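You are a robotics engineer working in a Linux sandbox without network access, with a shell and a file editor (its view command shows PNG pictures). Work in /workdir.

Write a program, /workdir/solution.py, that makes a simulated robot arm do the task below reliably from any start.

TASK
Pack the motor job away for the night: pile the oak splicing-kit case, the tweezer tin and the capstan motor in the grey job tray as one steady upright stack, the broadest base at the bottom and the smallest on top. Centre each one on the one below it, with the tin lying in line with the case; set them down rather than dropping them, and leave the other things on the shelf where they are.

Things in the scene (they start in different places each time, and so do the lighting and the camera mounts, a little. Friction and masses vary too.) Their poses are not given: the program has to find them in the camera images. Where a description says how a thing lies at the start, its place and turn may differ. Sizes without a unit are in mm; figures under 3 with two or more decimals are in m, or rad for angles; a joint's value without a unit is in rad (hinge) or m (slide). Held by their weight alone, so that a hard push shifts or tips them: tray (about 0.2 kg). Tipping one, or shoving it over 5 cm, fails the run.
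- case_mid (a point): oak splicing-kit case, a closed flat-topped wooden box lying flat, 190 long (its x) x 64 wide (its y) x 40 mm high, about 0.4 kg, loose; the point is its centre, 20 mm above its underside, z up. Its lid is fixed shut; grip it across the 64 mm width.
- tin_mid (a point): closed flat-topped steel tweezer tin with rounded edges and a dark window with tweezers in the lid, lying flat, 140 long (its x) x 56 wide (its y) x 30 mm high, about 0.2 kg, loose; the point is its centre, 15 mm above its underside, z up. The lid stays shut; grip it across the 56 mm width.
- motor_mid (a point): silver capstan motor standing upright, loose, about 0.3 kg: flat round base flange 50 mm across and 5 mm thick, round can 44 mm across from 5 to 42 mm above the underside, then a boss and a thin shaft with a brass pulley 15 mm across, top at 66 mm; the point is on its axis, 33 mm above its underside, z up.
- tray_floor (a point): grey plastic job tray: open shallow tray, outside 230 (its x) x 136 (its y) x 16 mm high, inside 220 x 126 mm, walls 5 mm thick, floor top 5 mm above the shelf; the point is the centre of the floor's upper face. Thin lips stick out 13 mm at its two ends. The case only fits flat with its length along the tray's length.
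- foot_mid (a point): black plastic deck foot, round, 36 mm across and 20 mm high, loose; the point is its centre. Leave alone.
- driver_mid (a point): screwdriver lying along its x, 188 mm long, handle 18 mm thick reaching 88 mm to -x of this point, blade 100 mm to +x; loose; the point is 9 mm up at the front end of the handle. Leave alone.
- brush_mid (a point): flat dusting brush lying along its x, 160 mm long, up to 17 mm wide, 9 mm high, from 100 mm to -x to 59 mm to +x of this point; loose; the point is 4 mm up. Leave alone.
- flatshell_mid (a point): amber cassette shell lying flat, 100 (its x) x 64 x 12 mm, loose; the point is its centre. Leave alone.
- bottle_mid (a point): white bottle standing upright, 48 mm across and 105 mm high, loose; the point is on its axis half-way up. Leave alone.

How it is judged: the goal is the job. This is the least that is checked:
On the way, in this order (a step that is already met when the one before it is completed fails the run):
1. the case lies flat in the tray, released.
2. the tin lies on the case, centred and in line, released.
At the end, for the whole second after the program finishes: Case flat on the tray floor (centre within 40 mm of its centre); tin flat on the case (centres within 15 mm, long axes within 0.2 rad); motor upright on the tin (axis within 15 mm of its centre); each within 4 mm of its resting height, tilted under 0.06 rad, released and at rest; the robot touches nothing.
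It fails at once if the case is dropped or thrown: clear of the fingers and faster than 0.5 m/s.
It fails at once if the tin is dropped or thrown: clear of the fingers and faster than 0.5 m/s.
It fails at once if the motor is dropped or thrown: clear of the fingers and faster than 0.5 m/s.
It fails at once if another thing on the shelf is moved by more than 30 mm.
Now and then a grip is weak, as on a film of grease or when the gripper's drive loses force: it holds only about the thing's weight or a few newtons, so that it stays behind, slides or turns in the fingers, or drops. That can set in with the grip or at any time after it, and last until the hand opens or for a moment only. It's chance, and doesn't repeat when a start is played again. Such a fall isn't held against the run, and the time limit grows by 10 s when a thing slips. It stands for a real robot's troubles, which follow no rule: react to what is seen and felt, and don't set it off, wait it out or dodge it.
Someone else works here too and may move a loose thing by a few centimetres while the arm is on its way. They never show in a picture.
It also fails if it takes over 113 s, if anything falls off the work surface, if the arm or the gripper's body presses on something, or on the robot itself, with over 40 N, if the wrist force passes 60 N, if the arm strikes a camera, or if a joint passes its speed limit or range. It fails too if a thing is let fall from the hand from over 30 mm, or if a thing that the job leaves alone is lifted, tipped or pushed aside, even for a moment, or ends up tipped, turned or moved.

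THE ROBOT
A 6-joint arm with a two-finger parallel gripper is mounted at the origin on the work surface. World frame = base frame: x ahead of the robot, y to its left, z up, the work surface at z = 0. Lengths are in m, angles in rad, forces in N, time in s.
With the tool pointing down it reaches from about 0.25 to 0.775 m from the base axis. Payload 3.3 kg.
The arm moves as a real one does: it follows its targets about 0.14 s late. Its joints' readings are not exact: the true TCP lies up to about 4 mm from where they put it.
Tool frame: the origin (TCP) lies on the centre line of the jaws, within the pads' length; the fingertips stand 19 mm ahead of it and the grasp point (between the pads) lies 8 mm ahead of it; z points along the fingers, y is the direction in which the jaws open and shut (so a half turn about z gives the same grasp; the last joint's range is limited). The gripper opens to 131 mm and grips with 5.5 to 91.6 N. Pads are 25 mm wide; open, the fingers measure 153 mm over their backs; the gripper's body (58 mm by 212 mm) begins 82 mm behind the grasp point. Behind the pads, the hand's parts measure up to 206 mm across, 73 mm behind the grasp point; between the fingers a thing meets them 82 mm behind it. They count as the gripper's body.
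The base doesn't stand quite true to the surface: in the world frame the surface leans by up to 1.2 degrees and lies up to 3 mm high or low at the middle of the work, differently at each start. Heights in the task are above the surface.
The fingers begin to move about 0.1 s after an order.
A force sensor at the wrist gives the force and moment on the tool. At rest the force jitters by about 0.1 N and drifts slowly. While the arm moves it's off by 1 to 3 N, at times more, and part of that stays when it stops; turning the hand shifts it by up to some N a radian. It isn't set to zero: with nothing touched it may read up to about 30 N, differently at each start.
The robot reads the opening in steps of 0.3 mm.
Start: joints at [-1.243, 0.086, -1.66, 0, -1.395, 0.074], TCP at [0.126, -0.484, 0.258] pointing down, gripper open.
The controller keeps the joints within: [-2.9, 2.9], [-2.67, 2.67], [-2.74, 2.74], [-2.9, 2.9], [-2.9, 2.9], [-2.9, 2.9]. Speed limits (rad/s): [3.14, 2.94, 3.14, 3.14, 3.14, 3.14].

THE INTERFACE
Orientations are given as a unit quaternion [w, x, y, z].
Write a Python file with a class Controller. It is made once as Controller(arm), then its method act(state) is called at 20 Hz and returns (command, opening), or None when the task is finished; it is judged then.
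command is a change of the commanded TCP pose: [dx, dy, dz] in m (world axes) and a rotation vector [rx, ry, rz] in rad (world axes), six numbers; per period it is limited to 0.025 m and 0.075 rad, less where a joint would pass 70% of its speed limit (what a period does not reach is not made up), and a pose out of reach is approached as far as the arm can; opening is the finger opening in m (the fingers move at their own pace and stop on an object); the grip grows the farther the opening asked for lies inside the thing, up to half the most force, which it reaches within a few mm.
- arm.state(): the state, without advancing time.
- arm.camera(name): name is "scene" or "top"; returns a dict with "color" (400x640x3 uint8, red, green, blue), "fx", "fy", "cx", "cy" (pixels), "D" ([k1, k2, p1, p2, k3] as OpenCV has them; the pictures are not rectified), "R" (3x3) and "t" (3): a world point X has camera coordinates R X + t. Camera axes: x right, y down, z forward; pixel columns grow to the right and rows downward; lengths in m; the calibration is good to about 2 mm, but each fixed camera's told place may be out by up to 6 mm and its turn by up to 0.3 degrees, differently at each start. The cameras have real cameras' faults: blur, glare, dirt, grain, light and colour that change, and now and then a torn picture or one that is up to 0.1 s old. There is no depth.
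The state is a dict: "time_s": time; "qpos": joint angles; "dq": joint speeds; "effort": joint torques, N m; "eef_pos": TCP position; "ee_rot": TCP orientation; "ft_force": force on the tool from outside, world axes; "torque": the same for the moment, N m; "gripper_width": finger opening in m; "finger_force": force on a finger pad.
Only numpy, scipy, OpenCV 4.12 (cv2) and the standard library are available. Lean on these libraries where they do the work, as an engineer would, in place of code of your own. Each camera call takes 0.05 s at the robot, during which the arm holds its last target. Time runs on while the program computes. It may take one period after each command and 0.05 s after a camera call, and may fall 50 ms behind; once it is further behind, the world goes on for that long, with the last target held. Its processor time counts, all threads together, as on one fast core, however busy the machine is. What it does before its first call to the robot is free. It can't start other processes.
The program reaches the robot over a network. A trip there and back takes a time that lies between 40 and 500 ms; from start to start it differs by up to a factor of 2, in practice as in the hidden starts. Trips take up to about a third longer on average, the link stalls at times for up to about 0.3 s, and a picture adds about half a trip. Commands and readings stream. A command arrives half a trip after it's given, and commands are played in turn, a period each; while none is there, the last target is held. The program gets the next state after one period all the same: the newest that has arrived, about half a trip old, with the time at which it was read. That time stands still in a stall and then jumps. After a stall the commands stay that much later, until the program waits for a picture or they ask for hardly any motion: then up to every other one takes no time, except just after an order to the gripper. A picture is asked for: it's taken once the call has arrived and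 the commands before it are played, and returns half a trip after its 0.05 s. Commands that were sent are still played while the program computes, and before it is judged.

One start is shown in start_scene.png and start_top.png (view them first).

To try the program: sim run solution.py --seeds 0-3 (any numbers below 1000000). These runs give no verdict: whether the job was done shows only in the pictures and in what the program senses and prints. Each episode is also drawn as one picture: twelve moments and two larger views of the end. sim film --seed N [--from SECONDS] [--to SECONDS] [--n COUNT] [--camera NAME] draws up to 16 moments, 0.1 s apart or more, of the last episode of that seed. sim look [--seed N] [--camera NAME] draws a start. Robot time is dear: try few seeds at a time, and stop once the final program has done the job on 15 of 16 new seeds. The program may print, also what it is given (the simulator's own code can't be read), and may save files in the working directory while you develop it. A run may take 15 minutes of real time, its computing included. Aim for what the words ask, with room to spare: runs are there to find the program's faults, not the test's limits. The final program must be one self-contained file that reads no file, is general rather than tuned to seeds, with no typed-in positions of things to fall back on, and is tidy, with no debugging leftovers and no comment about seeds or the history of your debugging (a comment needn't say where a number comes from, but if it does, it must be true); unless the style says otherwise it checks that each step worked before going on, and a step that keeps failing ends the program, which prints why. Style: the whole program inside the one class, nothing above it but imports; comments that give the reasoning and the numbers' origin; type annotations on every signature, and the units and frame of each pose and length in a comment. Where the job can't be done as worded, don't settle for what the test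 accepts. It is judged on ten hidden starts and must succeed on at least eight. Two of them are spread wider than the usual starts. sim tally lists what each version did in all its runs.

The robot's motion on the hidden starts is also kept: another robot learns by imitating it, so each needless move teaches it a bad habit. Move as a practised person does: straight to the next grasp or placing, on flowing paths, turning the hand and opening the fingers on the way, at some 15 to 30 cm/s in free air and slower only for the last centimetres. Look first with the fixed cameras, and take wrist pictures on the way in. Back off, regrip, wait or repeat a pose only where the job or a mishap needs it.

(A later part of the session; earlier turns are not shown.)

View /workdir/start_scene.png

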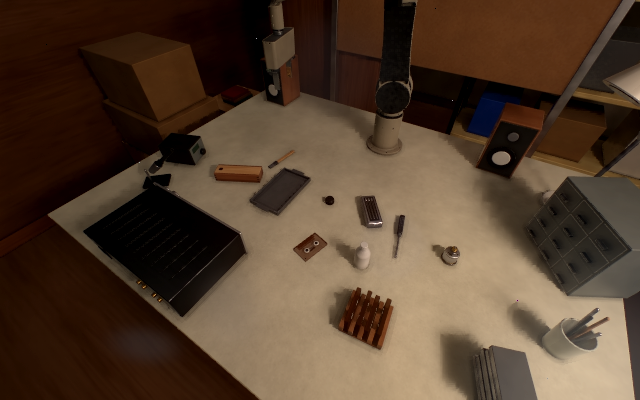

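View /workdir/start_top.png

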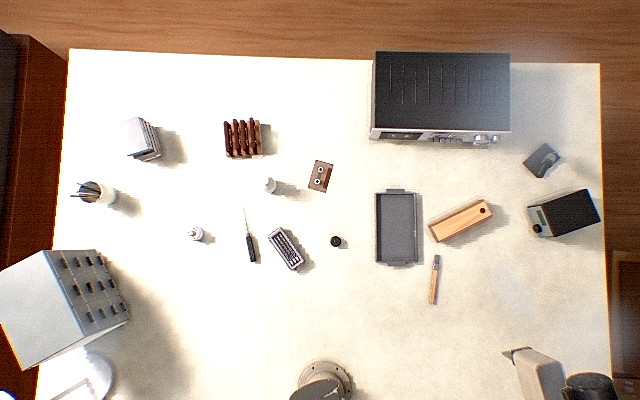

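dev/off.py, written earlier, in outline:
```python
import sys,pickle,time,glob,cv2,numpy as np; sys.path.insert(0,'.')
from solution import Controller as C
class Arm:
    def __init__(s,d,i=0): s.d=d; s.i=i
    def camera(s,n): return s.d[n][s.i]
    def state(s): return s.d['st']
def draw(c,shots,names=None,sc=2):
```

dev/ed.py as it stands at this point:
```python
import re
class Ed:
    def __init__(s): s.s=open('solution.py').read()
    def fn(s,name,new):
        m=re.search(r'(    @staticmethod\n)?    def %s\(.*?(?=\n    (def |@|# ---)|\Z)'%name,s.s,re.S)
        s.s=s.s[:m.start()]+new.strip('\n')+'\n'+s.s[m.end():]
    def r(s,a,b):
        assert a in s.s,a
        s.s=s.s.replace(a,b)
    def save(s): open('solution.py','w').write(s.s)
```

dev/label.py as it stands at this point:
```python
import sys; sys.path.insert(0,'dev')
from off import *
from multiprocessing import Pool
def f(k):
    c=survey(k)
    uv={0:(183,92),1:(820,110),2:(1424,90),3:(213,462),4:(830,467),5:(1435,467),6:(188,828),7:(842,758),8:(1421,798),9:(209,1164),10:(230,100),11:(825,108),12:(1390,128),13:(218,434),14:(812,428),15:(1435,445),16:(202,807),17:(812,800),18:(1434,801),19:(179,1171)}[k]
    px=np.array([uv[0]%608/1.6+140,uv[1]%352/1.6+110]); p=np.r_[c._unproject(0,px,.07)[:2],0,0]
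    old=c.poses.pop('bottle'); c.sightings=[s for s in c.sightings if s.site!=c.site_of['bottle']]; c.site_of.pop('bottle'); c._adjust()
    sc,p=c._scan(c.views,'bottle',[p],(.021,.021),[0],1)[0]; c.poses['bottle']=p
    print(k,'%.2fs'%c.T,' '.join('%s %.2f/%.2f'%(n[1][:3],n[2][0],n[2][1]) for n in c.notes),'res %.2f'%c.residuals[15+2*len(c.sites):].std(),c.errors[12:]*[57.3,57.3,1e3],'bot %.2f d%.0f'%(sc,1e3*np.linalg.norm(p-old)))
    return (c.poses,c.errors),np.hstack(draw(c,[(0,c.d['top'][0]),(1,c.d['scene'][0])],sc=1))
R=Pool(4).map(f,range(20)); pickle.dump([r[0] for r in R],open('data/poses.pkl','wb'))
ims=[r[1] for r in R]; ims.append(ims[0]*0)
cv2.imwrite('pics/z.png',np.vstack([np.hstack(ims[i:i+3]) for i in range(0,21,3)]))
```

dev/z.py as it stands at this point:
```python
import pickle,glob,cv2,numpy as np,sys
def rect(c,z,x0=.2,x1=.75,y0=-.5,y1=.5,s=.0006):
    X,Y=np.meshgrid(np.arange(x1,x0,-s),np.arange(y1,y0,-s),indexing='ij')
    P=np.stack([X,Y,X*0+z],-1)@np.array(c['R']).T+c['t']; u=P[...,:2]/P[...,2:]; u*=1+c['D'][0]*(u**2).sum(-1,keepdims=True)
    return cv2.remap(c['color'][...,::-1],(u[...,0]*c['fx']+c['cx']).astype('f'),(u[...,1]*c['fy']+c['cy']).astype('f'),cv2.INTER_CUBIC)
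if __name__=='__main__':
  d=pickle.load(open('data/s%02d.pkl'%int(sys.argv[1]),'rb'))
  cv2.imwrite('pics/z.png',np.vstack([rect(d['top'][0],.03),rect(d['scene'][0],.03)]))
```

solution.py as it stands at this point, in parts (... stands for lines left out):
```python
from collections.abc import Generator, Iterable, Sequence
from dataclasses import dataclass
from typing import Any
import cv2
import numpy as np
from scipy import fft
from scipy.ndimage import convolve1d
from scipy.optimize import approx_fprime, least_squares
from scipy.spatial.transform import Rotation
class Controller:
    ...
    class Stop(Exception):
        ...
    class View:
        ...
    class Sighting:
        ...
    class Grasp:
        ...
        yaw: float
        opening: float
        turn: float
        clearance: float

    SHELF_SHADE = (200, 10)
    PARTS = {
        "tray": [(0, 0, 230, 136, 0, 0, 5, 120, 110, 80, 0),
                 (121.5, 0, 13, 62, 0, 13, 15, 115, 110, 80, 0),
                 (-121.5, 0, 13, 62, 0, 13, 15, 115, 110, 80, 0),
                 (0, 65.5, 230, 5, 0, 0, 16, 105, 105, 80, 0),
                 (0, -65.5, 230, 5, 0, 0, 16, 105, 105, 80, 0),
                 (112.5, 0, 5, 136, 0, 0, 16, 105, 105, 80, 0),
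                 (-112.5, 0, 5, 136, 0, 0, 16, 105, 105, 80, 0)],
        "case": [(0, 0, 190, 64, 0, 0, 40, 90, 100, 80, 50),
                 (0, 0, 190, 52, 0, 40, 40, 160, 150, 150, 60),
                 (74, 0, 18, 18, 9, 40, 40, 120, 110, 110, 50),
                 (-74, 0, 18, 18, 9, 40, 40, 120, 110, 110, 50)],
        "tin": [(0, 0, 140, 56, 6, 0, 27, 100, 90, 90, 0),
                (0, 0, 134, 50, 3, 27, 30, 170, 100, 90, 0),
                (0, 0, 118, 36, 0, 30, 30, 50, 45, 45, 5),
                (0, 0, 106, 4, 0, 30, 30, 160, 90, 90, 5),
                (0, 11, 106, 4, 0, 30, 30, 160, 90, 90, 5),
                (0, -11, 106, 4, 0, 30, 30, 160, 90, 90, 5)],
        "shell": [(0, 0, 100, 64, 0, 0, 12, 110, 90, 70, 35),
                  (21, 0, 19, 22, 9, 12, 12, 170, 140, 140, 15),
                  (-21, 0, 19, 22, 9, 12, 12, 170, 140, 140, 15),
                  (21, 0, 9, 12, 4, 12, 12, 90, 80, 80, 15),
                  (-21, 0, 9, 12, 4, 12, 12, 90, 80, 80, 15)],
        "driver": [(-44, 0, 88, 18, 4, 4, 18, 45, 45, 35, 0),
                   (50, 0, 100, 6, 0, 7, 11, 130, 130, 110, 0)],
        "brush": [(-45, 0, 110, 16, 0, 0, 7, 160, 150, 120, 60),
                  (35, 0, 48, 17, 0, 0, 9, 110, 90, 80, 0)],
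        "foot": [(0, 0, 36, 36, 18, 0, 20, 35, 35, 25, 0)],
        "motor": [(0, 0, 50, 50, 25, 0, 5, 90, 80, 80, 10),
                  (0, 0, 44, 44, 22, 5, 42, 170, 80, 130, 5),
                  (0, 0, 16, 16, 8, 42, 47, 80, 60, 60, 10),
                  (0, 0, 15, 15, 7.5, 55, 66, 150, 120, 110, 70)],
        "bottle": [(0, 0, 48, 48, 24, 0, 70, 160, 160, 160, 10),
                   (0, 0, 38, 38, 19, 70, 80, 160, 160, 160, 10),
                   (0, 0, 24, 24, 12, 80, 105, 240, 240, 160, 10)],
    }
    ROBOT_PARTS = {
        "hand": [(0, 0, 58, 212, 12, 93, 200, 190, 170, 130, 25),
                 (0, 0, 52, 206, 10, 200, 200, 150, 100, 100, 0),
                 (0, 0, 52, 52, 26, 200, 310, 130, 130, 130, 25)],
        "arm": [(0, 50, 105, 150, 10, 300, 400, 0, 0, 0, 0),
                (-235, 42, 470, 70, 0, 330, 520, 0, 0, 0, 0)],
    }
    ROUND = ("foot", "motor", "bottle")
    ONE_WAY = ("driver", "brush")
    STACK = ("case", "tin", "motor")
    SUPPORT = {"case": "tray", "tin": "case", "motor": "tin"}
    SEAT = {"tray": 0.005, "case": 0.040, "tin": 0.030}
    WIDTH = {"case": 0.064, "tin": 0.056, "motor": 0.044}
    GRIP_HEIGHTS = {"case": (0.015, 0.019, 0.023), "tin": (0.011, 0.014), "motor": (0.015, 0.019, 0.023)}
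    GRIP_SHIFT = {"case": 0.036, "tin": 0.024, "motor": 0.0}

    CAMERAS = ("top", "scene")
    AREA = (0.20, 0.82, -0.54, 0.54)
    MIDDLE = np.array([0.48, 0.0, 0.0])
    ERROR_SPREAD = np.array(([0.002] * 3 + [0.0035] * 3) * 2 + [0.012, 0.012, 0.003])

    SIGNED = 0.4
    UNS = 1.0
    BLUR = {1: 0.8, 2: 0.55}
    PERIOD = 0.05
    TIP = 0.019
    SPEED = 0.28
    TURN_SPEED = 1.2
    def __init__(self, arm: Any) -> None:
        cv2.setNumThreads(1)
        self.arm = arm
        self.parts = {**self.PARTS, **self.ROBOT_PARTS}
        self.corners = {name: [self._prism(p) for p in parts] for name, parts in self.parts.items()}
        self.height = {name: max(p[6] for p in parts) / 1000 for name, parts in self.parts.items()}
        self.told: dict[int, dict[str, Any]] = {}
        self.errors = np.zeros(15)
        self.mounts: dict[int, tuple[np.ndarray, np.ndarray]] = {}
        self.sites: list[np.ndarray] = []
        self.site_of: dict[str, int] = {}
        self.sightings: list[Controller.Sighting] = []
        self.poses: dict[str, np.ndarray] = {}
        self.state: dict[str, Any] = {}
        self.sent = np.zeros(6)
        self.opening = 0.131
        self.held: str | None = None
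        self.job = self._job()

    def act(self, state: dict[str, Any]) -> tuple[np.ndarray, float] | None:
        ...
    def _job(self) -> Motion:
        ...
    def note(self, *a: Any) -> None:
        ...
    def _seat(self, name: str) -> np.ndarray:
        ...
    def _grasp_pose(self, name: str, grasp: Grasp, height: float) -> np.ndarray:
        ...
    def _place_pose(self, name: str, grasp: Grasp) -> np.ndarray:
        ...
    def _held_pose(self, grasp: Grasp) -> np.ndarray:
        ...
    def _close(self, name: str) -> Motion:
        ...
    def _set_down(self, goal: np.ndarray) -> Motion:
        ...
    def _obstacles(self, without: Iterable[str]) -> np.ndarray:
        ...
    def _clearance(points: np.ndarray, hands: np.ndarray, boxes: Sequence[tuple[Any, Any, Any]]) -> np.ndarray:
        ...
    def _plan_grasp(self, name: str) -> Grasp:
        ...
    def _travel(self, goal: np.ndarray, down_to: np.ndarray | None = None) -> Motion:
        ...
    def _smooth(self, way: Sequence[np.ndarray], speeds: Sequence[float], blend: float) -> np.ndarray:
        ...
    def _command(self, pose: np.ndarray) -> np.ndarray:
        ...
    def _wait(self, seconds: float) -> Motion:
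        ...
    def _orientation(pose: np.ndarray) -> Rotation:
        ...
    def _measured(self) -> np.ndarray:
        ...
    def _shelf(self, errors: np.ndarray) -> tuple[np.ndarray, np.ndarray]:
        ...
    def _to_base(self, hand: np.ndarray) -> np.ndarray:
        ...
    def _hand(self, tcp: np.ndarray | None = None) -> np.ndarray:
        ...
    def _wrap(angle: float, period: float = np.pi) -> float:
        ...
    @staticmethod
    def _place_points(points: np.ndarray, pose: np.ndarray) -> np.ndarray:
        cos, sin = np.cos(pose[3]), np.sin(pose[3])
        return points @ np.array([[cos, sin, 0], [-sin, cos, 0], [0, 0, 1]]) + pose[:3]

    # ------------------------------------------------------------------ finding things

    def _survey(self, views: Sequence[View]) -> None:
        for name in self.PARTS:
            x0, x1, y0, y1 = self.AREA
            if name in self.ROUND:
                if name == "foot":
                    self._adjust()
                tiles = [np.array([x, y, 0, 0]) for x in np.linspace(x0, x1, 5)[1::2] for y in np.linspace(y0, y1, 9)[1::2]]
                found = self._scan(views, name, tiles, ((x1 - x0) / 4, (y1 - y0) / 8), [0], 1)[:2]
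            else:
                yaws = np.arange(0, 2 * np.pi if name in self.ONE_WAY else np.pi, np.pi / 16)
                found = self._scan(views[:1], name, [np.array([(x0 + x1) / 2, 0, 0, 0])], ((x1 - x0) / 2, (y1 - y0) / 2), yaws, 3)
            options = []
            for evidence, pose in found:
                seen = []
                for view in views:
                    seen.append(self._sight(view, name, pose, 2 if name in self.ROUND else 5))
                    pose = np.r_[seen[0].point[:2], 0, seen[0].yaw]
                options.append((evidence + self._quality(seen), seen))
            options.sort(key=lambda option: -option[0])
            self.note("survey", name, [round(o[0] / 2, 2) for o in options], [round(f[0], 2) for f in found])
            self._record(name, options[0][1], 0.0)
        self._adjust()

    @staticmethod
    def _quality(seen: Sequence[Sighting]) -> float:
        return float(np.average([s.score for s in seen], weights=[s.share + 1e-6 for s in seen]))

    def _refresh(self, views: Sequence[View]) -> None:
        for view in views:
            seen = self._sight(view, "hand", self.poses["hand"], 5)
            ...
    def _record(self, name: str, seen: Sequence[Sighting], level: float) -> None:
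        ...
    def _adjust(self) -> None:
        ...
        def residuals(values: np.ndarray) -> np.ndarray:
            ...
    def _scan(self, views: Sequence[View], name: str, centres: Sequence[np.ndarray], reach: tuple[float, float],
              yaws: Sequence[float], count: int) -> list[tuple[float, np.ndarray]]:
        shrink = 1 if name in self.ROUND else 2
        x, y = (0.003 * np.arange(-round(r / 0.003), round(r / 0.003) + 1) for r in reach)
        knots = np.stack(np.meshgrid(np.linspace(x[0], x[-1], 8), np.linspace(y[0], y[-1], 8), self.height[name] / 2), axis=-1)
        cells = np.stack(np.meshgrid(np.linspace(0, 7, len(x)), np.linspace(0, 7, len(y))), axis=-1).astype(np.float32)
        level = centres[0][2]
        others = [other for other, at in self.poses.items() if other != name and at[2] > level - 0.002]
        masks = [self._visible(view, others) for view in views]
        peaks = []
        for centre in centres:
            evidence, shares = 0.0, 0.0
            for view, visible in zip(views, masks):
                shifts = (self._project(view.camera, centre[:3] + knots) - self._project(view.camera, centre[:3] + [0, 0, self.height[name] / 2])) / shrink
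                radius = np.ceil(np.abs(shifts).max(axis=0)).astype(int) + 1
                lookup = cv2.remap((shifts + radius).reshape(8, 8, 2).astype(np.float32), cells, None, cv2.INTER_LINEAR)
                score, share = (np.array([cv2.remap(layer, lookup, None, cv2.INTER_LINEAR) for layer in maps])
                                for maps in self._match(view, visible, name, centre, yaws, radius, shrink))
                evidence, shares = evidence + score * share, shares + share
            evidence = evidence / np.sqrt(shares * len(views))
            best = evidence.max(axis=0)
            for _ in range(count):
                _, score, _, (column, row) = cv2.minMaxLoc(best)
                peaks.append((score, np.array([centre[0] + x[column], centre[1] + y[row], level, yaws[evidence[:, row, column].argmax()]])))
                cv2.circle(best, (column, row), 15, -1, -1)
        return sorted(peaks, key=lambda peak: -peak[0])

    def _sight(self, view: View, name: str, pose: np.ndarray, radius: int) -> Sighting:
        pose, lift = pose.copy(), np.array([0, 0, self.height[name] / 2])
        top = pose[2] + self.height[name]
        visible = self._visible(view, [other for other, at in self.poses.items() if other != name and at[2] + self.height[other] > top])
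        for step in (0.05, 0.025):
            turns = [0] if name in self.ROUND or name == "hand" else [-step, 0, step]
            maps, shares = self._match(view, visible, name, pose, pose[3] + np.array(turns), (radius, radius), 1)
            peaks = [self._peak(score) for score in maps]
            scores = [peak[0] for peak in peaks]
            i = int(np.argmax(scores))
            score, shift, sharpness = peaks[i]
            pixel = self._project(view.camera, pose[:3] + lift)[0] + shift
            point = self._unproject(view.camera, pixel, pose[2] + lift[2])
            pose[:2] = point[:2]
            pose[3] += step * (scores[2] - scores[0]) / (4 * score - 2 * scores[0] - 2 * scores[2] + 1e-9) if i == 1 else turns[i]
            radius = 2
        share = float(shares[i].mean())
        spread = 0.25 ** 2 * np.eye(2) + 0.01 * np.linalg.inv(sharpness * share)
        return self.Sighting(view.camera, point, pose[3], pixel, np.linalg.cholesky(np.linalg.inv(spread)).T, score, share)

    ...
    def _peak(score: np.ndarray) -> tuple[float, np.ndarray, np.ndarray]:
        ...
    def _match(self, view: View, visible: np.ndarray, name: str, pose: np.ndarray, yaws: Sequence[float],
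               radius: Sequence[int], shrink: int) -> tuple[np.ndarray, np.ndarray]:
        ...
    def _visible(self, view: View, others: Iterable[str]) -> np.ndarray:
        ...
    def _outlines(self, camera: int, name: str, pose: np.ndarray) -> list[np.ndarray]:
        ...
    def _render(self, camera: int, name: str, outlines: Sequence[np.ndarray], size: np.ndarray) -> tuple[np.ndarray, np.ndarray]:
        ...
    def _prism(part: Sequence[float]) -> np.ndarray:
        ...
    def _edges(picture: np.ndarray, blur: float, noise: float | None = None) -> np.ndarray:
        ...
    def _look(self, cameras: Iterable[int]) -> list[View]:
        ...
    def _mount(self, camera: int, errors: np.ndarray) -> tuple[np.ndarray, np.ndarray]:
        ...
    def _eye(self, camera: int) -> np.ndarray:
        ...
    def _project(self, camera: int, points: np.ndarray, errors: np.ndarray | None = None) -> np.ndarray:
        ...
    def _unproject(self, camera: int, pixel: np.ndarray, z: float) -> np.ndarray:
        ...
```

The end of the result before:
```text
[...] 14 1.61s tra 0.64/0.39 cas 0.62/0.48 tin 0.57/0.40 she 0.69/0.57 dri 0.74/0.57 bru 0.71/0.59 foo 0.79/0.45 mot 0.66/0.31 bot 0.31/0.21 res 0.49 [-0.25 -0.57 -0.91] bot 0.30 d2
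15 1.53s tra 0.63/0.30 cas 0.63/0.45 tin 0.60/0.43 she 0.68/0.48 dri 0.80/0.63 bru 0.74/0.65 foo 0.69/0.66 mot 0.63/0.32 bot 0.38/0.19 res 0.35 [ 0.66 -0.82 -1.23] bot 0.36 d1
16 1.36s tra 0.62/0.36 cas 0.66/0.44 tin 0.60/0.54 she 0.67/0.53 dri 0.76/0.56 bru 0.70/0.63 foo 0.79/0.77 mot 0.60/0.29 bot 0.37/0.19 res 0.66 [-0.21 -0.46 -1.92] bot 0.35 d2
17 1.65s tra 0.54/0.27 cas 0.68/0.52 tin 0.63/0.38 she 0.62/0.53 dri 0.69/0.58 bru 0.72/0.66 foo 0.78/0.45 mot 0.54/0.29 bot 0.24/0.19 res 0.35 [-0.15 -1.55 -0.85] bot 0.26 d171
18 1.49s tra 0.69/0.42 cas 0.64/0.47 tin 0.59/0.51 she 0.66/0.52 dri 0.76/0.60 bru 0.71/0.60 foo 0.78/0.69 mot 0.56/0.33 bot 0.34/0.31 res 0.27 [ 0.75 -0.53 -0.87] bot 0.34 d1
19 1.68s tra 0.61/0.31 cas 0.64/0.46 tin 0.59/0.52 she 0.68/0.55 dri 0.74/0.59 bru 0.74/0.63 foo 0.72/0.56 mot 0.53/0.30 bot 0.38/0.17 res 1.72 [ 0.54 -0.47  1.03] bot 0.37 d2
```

```bash
cd /workdir; export OPENBLAS_NUM_THREADS=1; sed -i 's/AREA = (0.20, 0.82/AREA = (0.22, 0.88/' solution.py; cat > dev/label.py <<'E'
import sys; sys.path.insert(0,'dev')
from off import *
from multiprocessing import Pool
def f(k):
    c=survey(k)
    uv={0:(183,92),1:(820,110),2:(1424,90),3:(213,462),4:(830,467),5:(1435,467),6:(188,828),7:(842,758),8:(1421,798),9:(209,1164),10:(230,100),11:(825,108),12:(1390,128),13:(218,434),14:(812,428),15:(1435,445),16:(202,807),17:(812,800),18:(1434,801),19:(179,1171)}[k]
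    px=np.array([uv[0]%608/1.6+140,uv[1]%352/1.6+110]); p=np.r_[c._unproject(0,px,.07)[:2],0,0]
    res={n:[np.round(1e3*(c._unproject(s.camera,s.pixel,s.point[2])[:2]-c.poses[n][:2]),1).tolist()+[round(s.score,2)] for s in c.sightings if s.site==c.site_of[n]] for n in('tin','motor')}
    old=c.poses.pop('bottle'); c.sightings=[s for s in c.sightings if s.site not in(c.site_of['bottle'],c.site_of['tin'])]; c.site_of.pop('bottle'); c.site_of.pop('tin'); c._adjust()
    sc,p=c._scan(c.views,'bottle',[p],(.021,.021),[0],1)[0]; c.poses['bottle']=p
    c.ROUND=c.ROUND+('tin',); t=c.poses['tin']; s2,q=c._scan(c.views,'tin',[t],(.021,.021),t[3]+np.arange(-.15,.16,.025),1)[0]; c.poses['tin']=q
    print(k,' '.join('%s %.2f/%.2f'%(n[1][:3],n[2][0],n[2][1]) for n in c.notes if n[1] in('tin','shell','bottle')),'res %.2f'%c.residuals[15+2*len(c.sites):].std(),c.errors[12:]*[57.3,57.3,1e3],'bot %.2f d%.0f'%(sc,1e3*np.linalg.norm(p-old)),(q-t)*1e3,res)
    return (c.poses,c.errors),np.hstack(draw(c,[(0,c.d['top'][0]),(1,c.d['scene'][0])],sc=1))
R=Pool(4).map(f,range(20)); pickle.dump([r[0] for r in R],open('data/poses.pkl','wb'))
E
python3 dev/label.py | sort -n
cat > dev/opt.py <<'E'
import sys; sys.path.insert(0,'dev')
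from off import *
from multiprocessing import Pool
P=pickle.load(open('data/poses.pkl','rb')); CS=[]
for k in range(20):
    d=pickle.load(open('data/s%02d.pkl'%k,'rb')); c=C(Arm(d,k%2)); c.state=d['st']; c.errors=P[k][1]; c.views=c._look((0,1)); c.poses=P[k][0]; CS.append(c)
def ev(name,parts,signed=None):
    out=[]; co=[C._prism(p) for p in parts]
    for c in CS:
        c.parts[name]=parts; c.corners[name]=co; p=c.poses[name]
        if signed is not None: c.SIGNED=signed
        for v in c.views:
            s,_=c._match(v,np.ones((400,640),'f'),name,p,[p[3]],(2,2),1); out.append(c._peak(s[0])[0])
    return np.array(out)
# groups of (rows, cols, step)
G={'tin':[([0],[7],15),([0],[8],15),([0],[9],15),([1],[7],15),([1],[8],15),([1],[9],15),([2],[7],15),([2],[8],15),([3,4,5],[7],15),([3,4,5],[8],15),([3,4,5],[3],1),([3,4,5],[2],4),([2],[2],2),([2],[3],1),([1],[2],2),([1],[3],2),([0],[4],2)],
'motor':[([i],[j],15) for i in range(4) for j in(7,8,9,10)]+[([2],[2,3],2),([2],[6],2),([3],[5],2)],
'bottle':[([i],[j],15) for i in range(3) for j in(7,8,9)]+[([0],[6],4),([1],[6],3),([1],[2,3],3),([2],[2,3],2),([2],[5],3)],
'case':[([0],[j],15) for j in(7,8,9,10)]+[([1],[j],15) for j in(7,8,10)]+[([2,3],[j],15) for j in(7,8,10)]+[([1],[3],1)],
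'tray':[([0],[j],10) for j in(7,8,9)]+[([1,2],[j],10) for j in(7,8,9)]+[([3,4,5,6],[j],10) for j in(7,8,9)]}
def run(name):
    parts=[list(p) for p in C.PARTS[name]]; best=ev(name,parts).mean(); b0=best
    for it in range(4):
        for rows,cols,st in G[name]:
            for sg in(1,-1):
                q=[list(p) for p in parts]
                for r in rows:
                    rd=q[r][4]*2==q[r][2]
                    for j in cols: q[r][j]=min(255,max(0,q[r][j]+sg*st))
                    if rd: q[r][4]=q[r][2]/2
                e=ev(name,q).mean()
                if e>best+.001: best,parts=e,q; break
    print(name,b0,best,[tuple(p) for p in parts],ev(name,parts).reshape(-1,2).T,flush=True)
if __name__=='__main__': Pool(4).map(run,sys.argv[1:],1)
E
time python3 dev/opt.py tin motor bottle case tray
```

```text
0 tin 0.54/0.43 she 0.71/0.37 bot 0.35/0.19 res 0.31 [-0.24  0.14 -1.08] bot 0.35 d1 [0. 0. 0. 0.] {'tin': [[0.3, 0.2, 0.52], [-1.2, -0.7, 0.7]], 'motor': [[-0.2, -0.0, 0.62], [0.6, 0.4, 0.77]]}
1 tin 0.62/0.39 she 0.64/0.41 bot 0.30/0.30 res 0.43 [ 1.06 -0.64 -0.31] bot 0.29 d175 [0. 0. 0. 0.] {'tin': [[-0.1, -0.0, 0.63], [0.2, 0.2, 0.71]], 'motor': [[0.2, -0.1, 0.56], [-0.4, 0.1, 0.63]]}
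2 tin 0.53/0.37 she 0.68/0.50 bot 0.31/0.23 res 0.35 [ 0.57 -0.21  2.06] bot 0.30 d2 [ 3. 21.  0. 25.] {'tin': [[-0.0, -2.9, 0.39], [-2.8, 18.1, 0.73]], 'motor': [[0.3, 1.3, 0.41], [-2.7, -3.2, 0.66]]}
3 tin 0.62/0.45 she 0.69/0.46 bot 0.33/0.24 res 0.49 [ 0.21 -0.71 -1.07] bot 0.34 d1 [ 0.  0.  0. 25.] {'tin': [[-0.2, 0.2, 0.65], [0.5, -0.6, 0.71]], 'motor': [[0.2, -0.4, 0.54], [-0.6, 0.3, 0.64]]}
4 tin 0.60/0.49 she 0.66/0.53 bot 0.33/0.27 res 0.43 [ 0.4  -0.83  0.13] bot 0.33 d2 [0. 3. 0. 0.] {'tin': [[-0.0, -10.8, 0.49], [-0.7, 4.3, 0.71]], 'motor': [[-0.1, 0.2, 0.58], [0.0, -0.4, 0.63]]}
5 tin 0.58/0.41 she 0.68/0.55 bot 0.31/0.30 res 0.65 [ 1.23 -0.14  0.07] bot 0.30 d311 [0. 0. 0. 0.] {'tin': [[0.2, -0.4, 0.6], [-0.5, 0.5, 0.67]], 'motor': [[0.0, 0.8, 0.62], [-0.8, -1.7, 0.71]]}
6 tin 0.68/0.48 she 0.67/0.41 bot 0.30/0.24 res 0.35 [0.3  0.29 0.91] bot 0.33 d1 [0. 0. 0. 0.] {'tin': [[-0.3, 0.5, 0.68], [0.8, -2.0, 0.8]], 'motor': [[0.3, -0.3, 0.57], [-0.4, 0.4, 0.55]]}
7 tin 0.66/0.35 she 0.66/0.43 bot 0.29/0.24 res 0.39 [ 0.26  0.34 -0.6 ] bot 0.28 d1 [0. 0. 0. 0.] {'tin': [[-0.2, 0.4, 0.64], [0.1, -1.3, 0.76]], 'motor': [[0.5, -0.3, 0.6], [-1.1, 0.2, 0.52]]}
8 tin 0.57/0.42 she 0.68/0.40 bot 0.29/0.27 res 0.35 [-0.04 -0.3  -1.02] bot 0.29 d0 [  0.   0.   0. -25.] {'tin': [[0.0, 0.3, 0.65], [-0.7, -1.6, 0.7]], 'motor': [[0.3, -1.2, 0.52], [-0.5, 0.6, 0.6]]}
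9 tin 0.51/0.47 she 0.69/0.53 bot 0.34/0.24 res 0.35 [ 0.4   0.01 -0.3 ] bot 0.34 d1 [  0.  -3.   0. 125.] {'tin': [[-6.0, 0.7, 0.51], [15.3, 9.9, 0.59]], 'motor': [[-0.0, 0.4, 0.6], [-0.3, -0.9, 0.69]]}
10 tin 0.61/0.40 she 0.65/0.47 bot 0.25/0.17 res 0.49 [-0.25 -0.22 -0.97] bot 0.18 d4 [0. 0. 0. 0.] {'tin': [[0.0, 0.5, 0.58], [-0.2, -0.8, 0.77]], 'motor': [[0.0, 0.4, 0.47], [-0.5, -1.2, 0.65]]}
11 tin 0.68/0.38 she 0.67/0.54 bot 0.27/0.20 res 0.33 [-0.15  0.02  0.54] bot 0.24 d3 [0. 0. 0. 0.] {'tin': [[-0.1, 0.1, 0.69], [0.2, -0.3, 0.82]], 'motor': [[0.1, -0.0, 0.53], [-0.3, -0.1, 0.65]]}
12 tin 0.63/0.45 she 0.66/0.53 bot 0.32/0.31 res 0.46 [-0.39 -0.53 -0.62] bot 0.35 d2 [ 0.  0.  0. -0.] {'tin': [[0.0, 0.3, 0.66], [-0.4, -0.9, 0.8]], 'motor': [[-0.0, 0.6, 0.5], [-0.3, -1.1, 0.54]]}
13 tin 0.54/0.42 she 0.66/0.42 bot 0.40/0.27 res 0.30 [ 0.02 -0.01  0.81] bot 0.38 d1 [-3.  0.  0. 75.] {'tin': [[0.0, 0.0, 0.58]], 'motor': [[-0.1, -0.0, 0.53], [0.3, 0.1, 0.75]]}
14 tin 0.56/0.41 she 0.68/0.50 bot 0.31/0.21 res 0.47 [-0.38 -0.8  -0.98] bot 0.30 d3 [ 0.  0.  0. -0.] {'tin': [[0.2, 0.3, 0.6], [-0.4, -0.5, 0.62]], 'motor': [[0.1, 0.3, 0.59], [-0.6, -0.9, 0.79]]}
15 tin 0.60/0.42 she 0.68/0.45 bot 0.39/0.15 res 0.36 [ 0.67 -0.81 -1.25] bot 0.36 d1 [0. 0. 0. 0.] {'tin': [[-0.0, 0.2, 0.6], [-0.0, -0.5, 0.72]], 'motor': [[-0.1, -0.4, 0.59], [0.6, 1.0, 0.75]]}
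16 tin 0.59/0.50 she 0.67/0.53 bot 0.36/0.19 res 0.43 [-0.28 -0.38 -2.02] bot 0.35 d2 [ 6. 15.  0. 25.] {'tin': [[0.1, -0.5, 0.5], [5.4, 12.5, 0.65]], 'motor': [[-0.0, 0.6, 0.63], [-0.2, -1.0, 0.67]]}
17 tin 0.63/0.39 she 0.62/0.53 bot 0.26/0.20 res 0.35 [-0.15 -1.47 -0.91] bot 0.26 d1 [ 0.  0.  0. -0.] {'tin': [[0.0, 0.4, 0.61], [-0.2, -1.0, 0.77]], 'motor': [[0.4, -0.1, 0.59], [-0.8, 0.0, 0.58]]}
18 tin 0.55/0.38 she 0.64/0.39 bot 0.34/0.31 res 0.27 [ 0.74 -0.59 -0.75] bot 0.33 d3 [-3.  6.  0. -0.] {'tin': [[0.4, -2.9, 0.49], [-1.7, 4.0, 0.69]], 'motor': [[0.1, 0.7, 0.65], [-0.7, -1.2, 0.63]]}
19 tin 0.59/0.52 she 0.69/0.39 bot 0.37/0.18 res 0.54 [ 0.17 -0.56  1.14] bot 0.37 d2 [ -3.  21.   0. -25.] {'tin': [[0.5, -1.7, 0.47], [-4.7, 14.4, 0.8]], 'motor': [[0.2, 0.9, 0.54], [-1.4, -1.8, 0.62]]}
bottle 0.3517319579992967 0.3719180036409877 [(0, 0, 48, 48, 24.0, 0, 58, 160, 160, 160, 10), (0, 0, 35, 35, 17.5, 70, 77, 160, 160, 160, 10), (0, 0, 20, 20, 10.0, 80, 105, 240, 240, 160, 10)] [[0.45 0.39 0.35 0.36 0.39 0.34 0.42 0.33 0.35 0.39 0.24 0.27 0.39 0.45 0.38 0.43 0.41 0.26 0.37 0.47]
 [0.4  0.36 0.36 0.38 0.37 0.35 0.36 0.36 0.33 0.39 0.36 0.38 0.37 0.4  0.33 0.47 0.39 0.33 0.39 0.38]]
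case 0.6873165904166884 0.7069815155439876 [(0, 0, 190, 64, 0, 0, 40, 75, 85, 95, 50), (0, 0, 190, 51, 0, 40, 40, 175, 150, 150, 60), (74, 0, 18, 18, 9.0, 40, 40, 150, 125, 110, 50), (-74, 0, 18, 18, 9.0, 40, 40, 150, 125, 110, 50)] [[0.69 0.67 0.68 0.65 0.66 0.64 0.66 0.71 0.69 0.65 0.62 0.63 0.68 0.64 0.69 0.63 0.69 0.66 0.71 0.65]
 [0.71 0.77 0.75 0.72 0.75 0.72 0.75 0.75 0.76 0.74 0.72 0.77 0.73 0.77 0.77 0.72 0.8  0.75 0.79 0.75]]
motor 0.6065544201752155 0.6313396070706485 [(0, 0, 50, 50, 25.0, 0, 5, 90, 65, 80, 10), (0, 0, 44, 44, 22.0, 5, 42, 170, 110, 130, 5), (0, 0, 20, 20, 10.0, 42, 47, 80, 90, 60, 10), (0, 0, 15, 15, 7.5, 55, 66, 150, 120, 80, 40)] [[0.64 0.6  0.43 0.57 0.58 0.63 0.6  0.62 0.55 0.61 0.49 0.55 0.52 0.53 0.59 0.61 0.67 0.64 0.68 0.58]
 [0.79 0.65 0.66 0.64 0.66 0.74 0.62 0.59 0.62 0.69 0.66 0.69 0.58 0.77 0.77 0.77 0.7  0.62 0.68 0.67]]
tin 0.6308737747609967 0.6564753862713925 [(0, 0, 140, 56, 8, 0, 27, 100, 105, 75, 0), (0, 0, 132, 50, 3, 27, 30, 215, 100, 105, 0), (0, 0, 118, 35, 0, 30, 30, 50, 45, 45, 5), (0, 0, 106, 5, 0, 30, 30, 160, 90, 90, 5), (0, 11, 106, 5, 0, 30, 30, 160, 90, 90, 5), (0, -11, 106, 5, 0, 30, 30, 160, 90, 90, 5)] [[0.61 0.68 0.35 0.62 0.63 0.61 0.71 0.71 0.73 0.3  0.65 0.75 0.71 0.32 0.63 0.67 0.65 0.65 0.65 0.66]
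 [0.69 0.75 0.72 0.74 0.73 0.71 0.81 0.76 0.72 0.34 0.78 0.82 0.81 0.13 0.66 0.75 0.77 0.79 0.69 0.8 ]]
tray 0.6194489692980264 0.6247252158903251 [(0, 0, 230, 136, 0, 0, 5, 120, 110, 80, 0), (121.5, 0, 13, 62, 0, 13, 15, 125, 110, 80, 0), (-121.5, 0, 13, 62, 0, 13, 15, 125, 110, 80, 0), (0, 65.5, 230, 5, 0, 0, 16, 105, 105, 90, 0), (0, -65.5, 230, 5, 0, 0, 16, 105, 105, 90, 0), (112.5, 0, 5, 136, 0, 0, 16, 105, 105, 90, 0), (-112.5, 0, 5, 136, 0, 0, 16, 105, 105, 90, 0)] [[0.65 0.51 0.48 0.53 0.62 0.51 0.57 0.51 0.56 0.56 0.56 0.46 0.51 0.61 0.55 0.62 0.46 0.55 0.62 0.65]
 [0.72 0.67 0.56 0.67 0.75 0.78 0.64 0.62 0.67 0.64 0.77 0.63 0.75 0.69 0.71 0.73 0.79 0.64 0.78 0.67]]

real	0m15.325s
user	0m41.133s
sys	0m1.055s
```

```bash
cd /workdir; export OPENBLAS_NUM_THREADS=1; python3 - <<'E'
import sys,re; sys.path.insert(0,'dev')
from ed import Ed
e=Ed()
a=e.s.index('    PARTS = {'); b=e.s.index('    ROBOT_PARTS')
e.s=e.s[:a]+'''    PARTS = {
        "tray": [(0, 0, 230, 136, 0, 0, 5, 120, 110, 80, 0),
                 (121.5, 0, 13, 62, 0, 13, 15, 125, 110, 80, 0),
                 (-121.5, 0, 13, 62, 0, 13, 15, 125, 110, 80, 0),
                 (0, 65.5, 230, 5, 0, 0, 16, 105, 105, 90, 0),
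                 (0, -65.5, 230, 5, 0, 0, 16, 105, 105, 90, 0),
                 (112.5, 0, 5, 136, 0, 0, 16, 105, 105, 90, 0),
                 (-112.5, 0, 5, 136, 0, 0, 16, 105, 105, 90, 0)],
        "case": [(0, 0, 190, 64, 0, 0, 40, 75, 85, 95, 50),
                 (0, 0, 190, 51, 0, 40, 40, 175, 150, 150, 60),
                 (74, 0, 18, 18, 9, 40, 40, 150, 125, 110, 50),
                 (-74, 0, 18, 18, 9, 40, 40, 150, 125, 110, 50)],
        "shell": [(0, 0, 100, 64, 0, 0, 12, 110, 90, 70, 35),
                  (21, 0, 19, 22, 9, 12, 12, 170, 140, 140, 15),
                  (-21, 0, 19, 22, 9, 12, 12, 170, 140, 140, 15),
                  (21, 0, 9, 12, 4, 12, 12, 90, 80, 80, 15),
                  (-21, 0, 9, 12, 4, 12, 12, 90, 80, 80, 15)],
        "driver": [(-44, 0, 88, 18, 4, 4, 18, 45, 45, 35, 0),
                   (50, 0, 100, 6, 0, 7, 11, 130, 130, 110, 0)],
        "brush": [(-45, 0, 110, 16, 0, 0, 7, 160, 150, 120, 60),
                  (35, 0, 48, 17, 0, 0, 9, 110, 90, 80, 0)],
        "tin": [(0, 0, 140, 56, 8, 0, 27, 100, 105, 75, 0),
                (0, 0, 132, 50, 3, 27, 30, 215, 100, 105, 0),
                (0, 0, 118, 35, 0, 30, 30, 50, 45, 45, 5),
                (0, 0, 106, 5, 0, 30, 30, 160, 90, 90, 5),
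                (0, 11, 106, 5, 0, 30, 30, 160, 90, 90, 5),
                (0, -11, 106, 5, 0, 30, 30, 160, 90, 90, 5)],
        "foot": [(0, 0, 36, 36, 18, 0, 20, 35, 35, 25, 0)],
        "motor": [(0, 0, 50, 50, 25, 0, 5, 90, 65, 80, 10),
                  (0, 0, 44, 44, 22, 5, 42, 170, 110, 130, 5),
                  (0, 0, 20, 20, 10, 42, 47, 80, 90, 60, 10),
                  (0, 0, 15, 15, 7.5, 55, 66, 150, 120, 80, 55)],
        "bottle": [(0, 0, 48, 48, 24, 0, 62, 160, 160, 160, 10),
                   (0, 0, 35, 35, 17.5, 62, 77, 160, 160, 160, 10),
                   (0, 0, 21, 21, 10.5, 80, 105, 240, 240, 160, 10)],
    }
'''+e.s[b:]
e.r('''yaws: Sequence[float], count: int) -> list[tuple[float, np.ndarray]]:
        shrink = 1 if name in self.ROUND else 2
''','''yaws: Sequence[float], shrink: int, count: int = 1) -> list[tuple[float, np.ndarray]]:
''')
e.fn('_survey','''
    def _survey(self, views: Sequence[View]) -> None:
        x0, x1, y0, y1 = self.AREA
        for name in self.PLAIN:
            options = []
            for evidence, pose in self._scan(views[:1], name, [np.array([(x0 + x1) / 2, 0, 0, 0])], ((x1 - x0) / 2, (y1 - y0) / 2), self._yaws(name), 2, 2):
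                above = self._sight(views[0], name, pose, 4)
                seen = [above, self._sight(views[1], name, np.r_[above.point[:2], 0, above.yaw], 5)]
                options.append(((evidence + self._quality(seen)) / 2, seen))
            options.sort(key=lambda option: -option[0])
            self.note("survey", name, [round(o[0], 2) for o in options])
            self._record(name, options[0][1], 0.0)
        self._adjust()
        tiles = [np.array([x, y, 0, 0]) for x in np.linspace(x0, x1, 5)[1::2] for y in np.linspace(y0, y1, 9)[1::2]]
        for name in self.FAINT:
            found = self._scan(views, name, tiles, ((x1 - x0) / 4, (y1 - y0) / 8), self._yaws(name), 1 if name in self.ROUND else 2)
            if name not in self.ROUND:
                found = sorted((self._scan(views, name, [pose], (0.03, 0.03), pose[3] + np.linspace(-0.24, 0.24, 7), 1)[0] for _, pose in found[:2]), key=lambda peak: -peak[0])
            self.note("survey", name, [round(o[0], 2) for o in found[:3]], [o[1][:2].round(2).tolist() for o in found[:2]])
            self._record(name, [self._sight(view, name, found[0][1], 2) for view in views], 0.0)
        self._adjust()

    def _yaws(self, name: str) -> np.ndarray:
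        return np.zeros(1) if name in self.ROUND else np.arange(0, 2 * np.pi if name in self.ONE_WAY else np.pi, np.pi / 16)
''')
e.r('    ONE_WAY =','    PLAIN = ("tray", "case", "shell", "driver", "brush")\n    FAINT = ("tin", "foot", "motor", "bottle")\n    ONE_WAY =')
e.r("np.linalg.cholesky(np.linalg.inv(spread)).T","np.linalg.cholesky(np.linalg.inv(spread)).T * (score / 0.7) ** 2")
e.save()
E
python3 dev/label.py | sort -n | cut -c1-260
cat > dev/tail.py <<'E'


import pickle as _pk, time as _tm
_Base = Controller
class _Tap:
    def __init__(s, arm, c): s.arm=arm; s.c=c
    def state(s):
        st=s.arm.state(); s.c.dump(('st',dict(st))); return st
    def camera(s,n):
        r=s.arm.camera(n)
        if s.c.f is None:
            s.c.key=int(abs(r['t'][0])*1e6); s.c.f=open('/workdir/data/run_%d.pkl'%s.c.key,'wb'); print('key',s.c.key)
        s.c.dump(('pic',n,r)); return r
class Controller(_Base):
    def __init__(s, arm):
        s.f=None; super().__init__(_Tap(arm,s))
    def dump(s,x):
        if s.f: _pk.dump(x,s.f); s.f.flush()
    def note(s,*a): s.dump(('note',s.state['time_s'],a))
    def act(s,st):
        t=_tm.process_time(); r=super().act(st); t=_tm.process_time()-t
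        s.dump(('act',dict(st),s.sent.copy(),s.opening,t))
        if t>.03: s.dump(('bel',{k:v.copy() for k,v in s.poses.items()},s.errors.copy(),t))
        return r
E
cat > dev/go.sh <<'E'
cd /workdir; cat solution.py dev/tail.py > dev/logged.py; sim run dev/logged.py --seeds $1 > dev/out.txt; cat dev/out.txt
python3 - <<'P'
import re,os
for s,k in re.findall(r'seed (\d+): (?:(?!seed \d+:).)*?key (\d+)',open('dev/out.txt').read(),re.S): os.replace('data/run_%s.pkl'%k,'data/r%s.pkl'%s)
P
E
cat > dev/show.py <<'E'
import sys,pickle,numpy as np
np.set_printoptions(precision=3,suppress=True,linewidth=220,legacy='1.25')
def load(s):
    L=[]; f=open('/workdir/data/r%s.pkl'%s,'rb')
    while 1:
        try: L.append(pickle.load(f))
        except Exception: return L
if __name__=='__main__':
    a=sys.argv; t=0
    for r in load(a[1]):
        if r[0]=='act': t=r[1]['time_s']
        if len(a)==2:
            if r[0]=='note': print('%.2f'%r[1],*r[2])
            if r[0]=='bel': print('   cpu %.2f'%r[3],np.round(r[2]*1e3,1))
        elif r[0]=='act' and float(a[2])<=t<=float(a[3]):
            st=r[1]; print('%.2f'%t,np.round(r[2][:3]*1e3,1),np.round(st['eef_pos']*1e3,1),np.round(st['ft_force'],1),np.round(st['torque'],2),'%.1f %.1f %.1f'%(r[3]*1e3,st['gripper_width']*1e3,st['finger_force']))
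E
bash dev/go.sh 0-3; python3 dev/show.py 1
```

```text
0 she 0.71/0.37 tin 0.59/0.56 bot 0.32/0.26 res 0.31 [-0.21  0.15 -1.04] bot 0.38 d1 [  0.   0.   0. -25.] {'tin': [[0.2, 0.4, 0.61], [-0.6, -0.7, 0.7]], 'motor': [[-0.0, -0.2, 0.63], [0.2, 0.2, 0.78]]}
1 she 0.64/0.40 tin 0.67/0.64 bot 0.34/0.28 res 0.40 [ 1.01 -0.62 -0.42] bot 0.31 d177 [0. 0. 0. 0.] {'tin': [[0.1, -0.2, 0.69], [-0.1, 0.6, 0.76]], 'motor': [[0.5, 0.3, 0.59], [-0.7, -0.2, 0.64]]}
2 she 0.68/0.37 tin 0.62/0.28 bot 0.32/0.27 res 0.28 [ 0.6  -0.18  1.95] bot 0.32 d1 [ 0.  0.  0. -0.] {'tin': [[-0.1, 0.2, 0.56], [0.1, -0.2, 0.78]], 'motor': [[0.5, 1.5, 0.43], [-0.5, -0.6, 0.66]]}
3 she 0.69/0.46 tin 0.62/0.61 bot 0.31/0.27 res 0.43 [ 0.13 -0.6  -1.16] bot 0.35 d1 [0. 0. 0. 0.] {'tin': [[-0.3, 0.1, 0.61], [0.4, -0.1, 0.75]], 'motor': [[0.4, 0.1, 0.56], [-0.5, -0.0, 0.65]]}
4 she 0.66/0.44 tin 0.63/0.27 bot 0.32/0.32 res 0.41 [ 0.34 -0.82  0.01] bot 0.36 d178 [0. 0. 0. 0.] {'tin': [[0.4, 0.1, 0.67], [-0.7, -0.1, 0.74]], 'motor': [[0.1, 0.5, 0.59], [-0.6, -1.0, 0.66]]}
5 she 0.68/0.50 tin 0.57/0.32 bot 0.29/0.24 res 0.60 [ 1.05 -0.14  0.08] bot 0.31 d1 [0. 0. 0. 0.] {'tin': [[0.6, -0.3, 0.6], [-0.6, 0.2, 0.71]], 'motor': [[0.1, 0.9, 0.64], [-0.7, -1.2, 0.73]]}
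6 she 0.67/0.48 tin 0.69/0.67 bot 0.28/0.27 res 0.34 [0.23 0.21 0.87] bot 0.34 d1 [0. 0. 0. 0.] {'tin': [[-0.5, 0.7, 0.72], [0.7, -1.6, 0.81]], 'motor': [[0.2, -0.2, 0.6], [-0.3, 0.2, 0.62]]}
7 she 0.66/0.42 tin 0.69/0.25 bot 0.29/0.28 res 0.35 [ 0.18  0.41 -0.67] bot 0.31 d383 [0. 0. 0. 0.] {'tin': [[-0.1, 0.4, 0.72], [0.0, -1.3, 0.77]], 'motor': [[0.6, -0.3, 0.61], [-1.3, 0.3, 0.58]]}
8 she 0.68/0.43 tin 0.70/0.31 bot 0.31/0.30 res 0.27 [-0.04 -0.28 -1.1 ] bot 0.31 d213 [  0.   0.   0. -25.] {'tin': [[0.1, 0.2, 0.73], [-0.8, -1.1, 0.72]], 'motor': [[0.4, -1.0, 0.54], [-0.5, 0.4, 0.61]]}
9 she 0.69/0.45 tin 0.57/0.57 bot 0.32/0.28 res 0.29 [ 0.33 -0.07 -0.4 ] bot 0.35 d2 [ 0.  0.  0. -0.] {'tin': [[0.6, 0.3, 0.61], [-0.6, -0.2, 0.7]], 'motor': [[0.1, 0.6, 0.61], [-0.5, -1.0, 0.69]]}
10 she 0.65/0.36 tin 0.65/0.28 bot 0.26/0.22 res 0.43 [-0.25 -0.22 -1.04] bot 0.21 d3 [0. 0. 0. 0.] {'tin': [[0.2, 0.8, 0.65], [-0.3, -0.8, 0.79]], 'motor': [[0.3, 0.5, 0.49], [-0.6, -0.6, 0.66]]}
11 she 0.67/0.53 tin 0.74/0.24 bot 0.28/0.24 res 0.28 [-0.04 -0.04  0.55] bot 0.27 d3 [0. 0. 0. 0.] {'tin': [[-0.1, 0.2, 0.75], [-0.0, -0.4, 0.82]], 'motor': [[0.6, -0.2, 0.54], [-0.5, -0.0, 0.69]]}
12 she 0.66/0.45 tin 0.69/0.68 bot 0.27/0.27 res 0.38 [-0.49 -0.52 -0.58] bot 0.36 d199 [ 0.  0.  0. -0.] {'tin': [[-0.0, 0.3, 0.71], [-0.2, -0.5, 0.81]], 'motor': [[-0.0, 0.7, 0.53], [-0.2, -0.8, 0.59]]}
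13 she 0.66/0.48 tin 0.64/0.28 bot 0.41/0.22 res 0.28 [ 0.05 -0.    0.87] bot 0.40 d1 [0. 0. 0. 0.] {'tin': [[-0.0, -0.1, 0.62], [0.1, 0.2, 0.74]], 'motor': [[-0.1, 0.0, 0.54], [0.1, 0.0, 0.77]]}
14 she 0.68/0.49 tin 0.60/0.32 bot 0.30/0.24 res 0.41 [-0.42 -0.64 -1.  ] bot 0.32 d1 [ 0.  0.  0. -0.] {'tin': [[0.3, 0.4, 0.65], [-0.7, -0.5, 0.66]], 'motor': [[0.2, 0.4, 0.6], [-0.4, -0.5, 0.78]]}
15 she 0.68/0.46 tin 0.65/0.65 bot 0.39/0.22 res 0.46 [ 0.57 -0.63 -1.27] bot 0.39 d0 [0. 0. 0. 0.] {'tin': [[0.0, 0.2, 0.68], [-0.1, -0.3, 0.76]], 'motor': [[-0.3, -0.8, 0.6], [0.6, 0.9, 0.76]]}
16 she 0.67/0.45 tin 0.63/0.23 bot 0.33/0.27 res 0.41 [-0.34 -0.28 -2.05] bot 0.37 d1 [0. 0. 0. 0.] {'tin': [[0.7, 0.6, 0.67], [-0.9, -0.4, 0.77]], 'motor': [[-0.2, 0.6, 0.66], [0.2, -0.7, 0.7]]}
17 she 0.62/0.46 tin 0.68/0.63 bot 0.25/0.23 res 0.38 [-0.06 -1.28 -0.94] bot 0.28 d80 [ 0.  0.  0. -0.] {'tin': [[0.1, 0.6, 0.66], [-0.2, -0.7, 0.78]], 'motor': [[0.4, 0.0, 0.63], [-0.8, -0.2, 0.62]]}
18 she 0.64/0.48 tin 0.57/0.55 bot 0.35/0.35 res 0.33 [ 0.77 -0.61 -0.83] bot 0.36 d1 [ 0.  0.  0. -0.] {'tin': [[-0.0, 0.3, 0.65], [0.0, -0.3, 0.68]], 'motor': [[0.3, 0.5, 0.68], [-1.0, -1.0, 0.68]]}
19 she 0.69/0.39 tin 0.69/0.26 bot 0.33/0.24 res 0.54 [ 0.14 -0.56  1.12] bot 0.38 d2 [  0.   0.   0. -25.] {'tin': [[-0.4, 0.2, 0.68], [0.6, -0.2, 0.8]], 'motor': [[0.5, 1.1, 0.57], [-1.3, -1.3, 0.67]]}
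seed 0: ran (34.23 s, 2.5 s of it while the program computed)
  peaks (forces smoothed over 0.04 s; joint_speed as a share of its limit): {'wrist_N': 16.03, 'joint_speed': 0.51}
  printed:
    key 10190
    Done: case, tin and motor are stacked in the tray.
seed 1: ran (36.39 s, 2.59 s of it while the program computed)
  peaks (forces smoothed over 0.04 s; joint_speed as a share of its limit): {'wrist_N': 13.32, 'joint_speed': 0.53}
  printed:
    key 12244
    Done: case, tin and motor are stacked in the tray.
seed 2: ran (34.38 s, 2.52 s of it while the program computed)
  peaks (forces smoothed over 0.04 s; joint_speed as a share of its limit): {'wrist_N': 23.24, 'joint_speed': 0.32}; upsets: ['case was moved 19 mm at 3.7 s']
  printed:
    key 22174
    Done: case, tin and motor are stacked in the tray.
seed 3: ran (20.72 s, 1.78 s of it while the program computed)
  peaks (forces smoothed over 0.04 s; joint_speed as a share of its limit): {'wrist_N': 25.66, 'joint_speed': 0.23}; upsets: ['case was moved 25 mm at 3.5 s']
  printed:
    key 1585
    Stopped: lost.
seed 0 drawn, picture: /workdir/pics/film_26_0.png
seed 1 drawn, picture: /workdir/pics/film_26_1.png
seed 2 drawn, picture: /workdir/pics/film_26_2.png
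seed 3 drawn, picture: /workdir/pics/film_26_3.png
4 run
0.66 survey tray [0.68, 0.41]
0.66 survey case [0.65, 0.52]
0.66 survey shell [0.71, 0.37]
0.66 survey driver [0.76, 0.57]
0.66 survey brush [0.76, 0.61]
0.66 survey tin [0.59, 0.56] [[0.42, 0.0], [0.42, 0.0]]
0.66 survey foot [0.78, 0.46, 0.38] [[0.37, -0.12], [0.63, 0.21]]
0.66 survey motor [0.64, 0.33, 0.27] [[0.43, -0.44], [0.65, 0.22]]
0.66 survey bottle [0.32, 0.26, 0.25] [[0.72, 0.23], [0.45, 0.06]]
0.66 way [[0.124, -0.485, 0.236, -1.317], [0.512, -0.069, 0.06, -1.841], [0.512, -0.069, 0.06, -1.841]]
   cpu 2.03 [-1.1 -1.1 -0.1 -2.5  2.5 -0.9 -0.5 -1.1  0.1 -3.7  1.9  1.1 -3.5  4.  -1. ]
5.09 hand 0 0.46 0.14 [-1.5  0.4]
5.09 hand 1 0.38 0.71 [-3.6  0.2]
5.09 see tray 0.67 [0. 0.] [(0.65, 1.0, [-1.0, 0.9], -0.005), (0.71, 1.0, [1.0, -0.6], -0.001)]
5.09 see case 0.45 [0. 0.] [(0.53, 0.18, [-3.4, 0.4], 0.042), (0.69, 0.77, [-0.8, -0.8], 0.005)]
5.09 see shell 0.66 [0. 0.] [(0.65, 0.95, [-0.0, 0.2], -0.014), (0.7, 1.0, [0.0, 0.1], -0.002)]
5.09 see driver 0.83 [0. 0.] [(0.81, 1.0, [0.5, -0.3], -0.004), (0.84, 1.0, [-0.3, 0.2], 0.002)]
5.09 see brush 0.58 [0. 0.] [(0.75, 1.0, [-0.1, 0.2], -0.012), (0.7, 0.25, [0.3, 0.9], -0.012)]
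5.09 see tin 0.47 [0. 0.] [(0.49, 0.29, [-0.3, 0.3], -0.048), (0.69, 0.86, [-0.6, -0.9], -0.004)]
5.09 see foot 0.59 [0. 0.] [(0.84, 0.96, [-0.0, 0.3], 0.0), (0.27, 0.05, [-0.5, -7.0], 0.0)]
5.09 see motor 0.71 [0. 0.] [(0.64, 1.0, [0.0, -0.1], 0.0), (0.79, 1.0, [0.2, 0.2], 0.0)]
5.09 see bottle 0.39 [0. 0.] [(0.44, 1.0, [-1.3, 0.0], 0.0), (0.37, 1.0, [2.7, -0.1], 0.0)]
```

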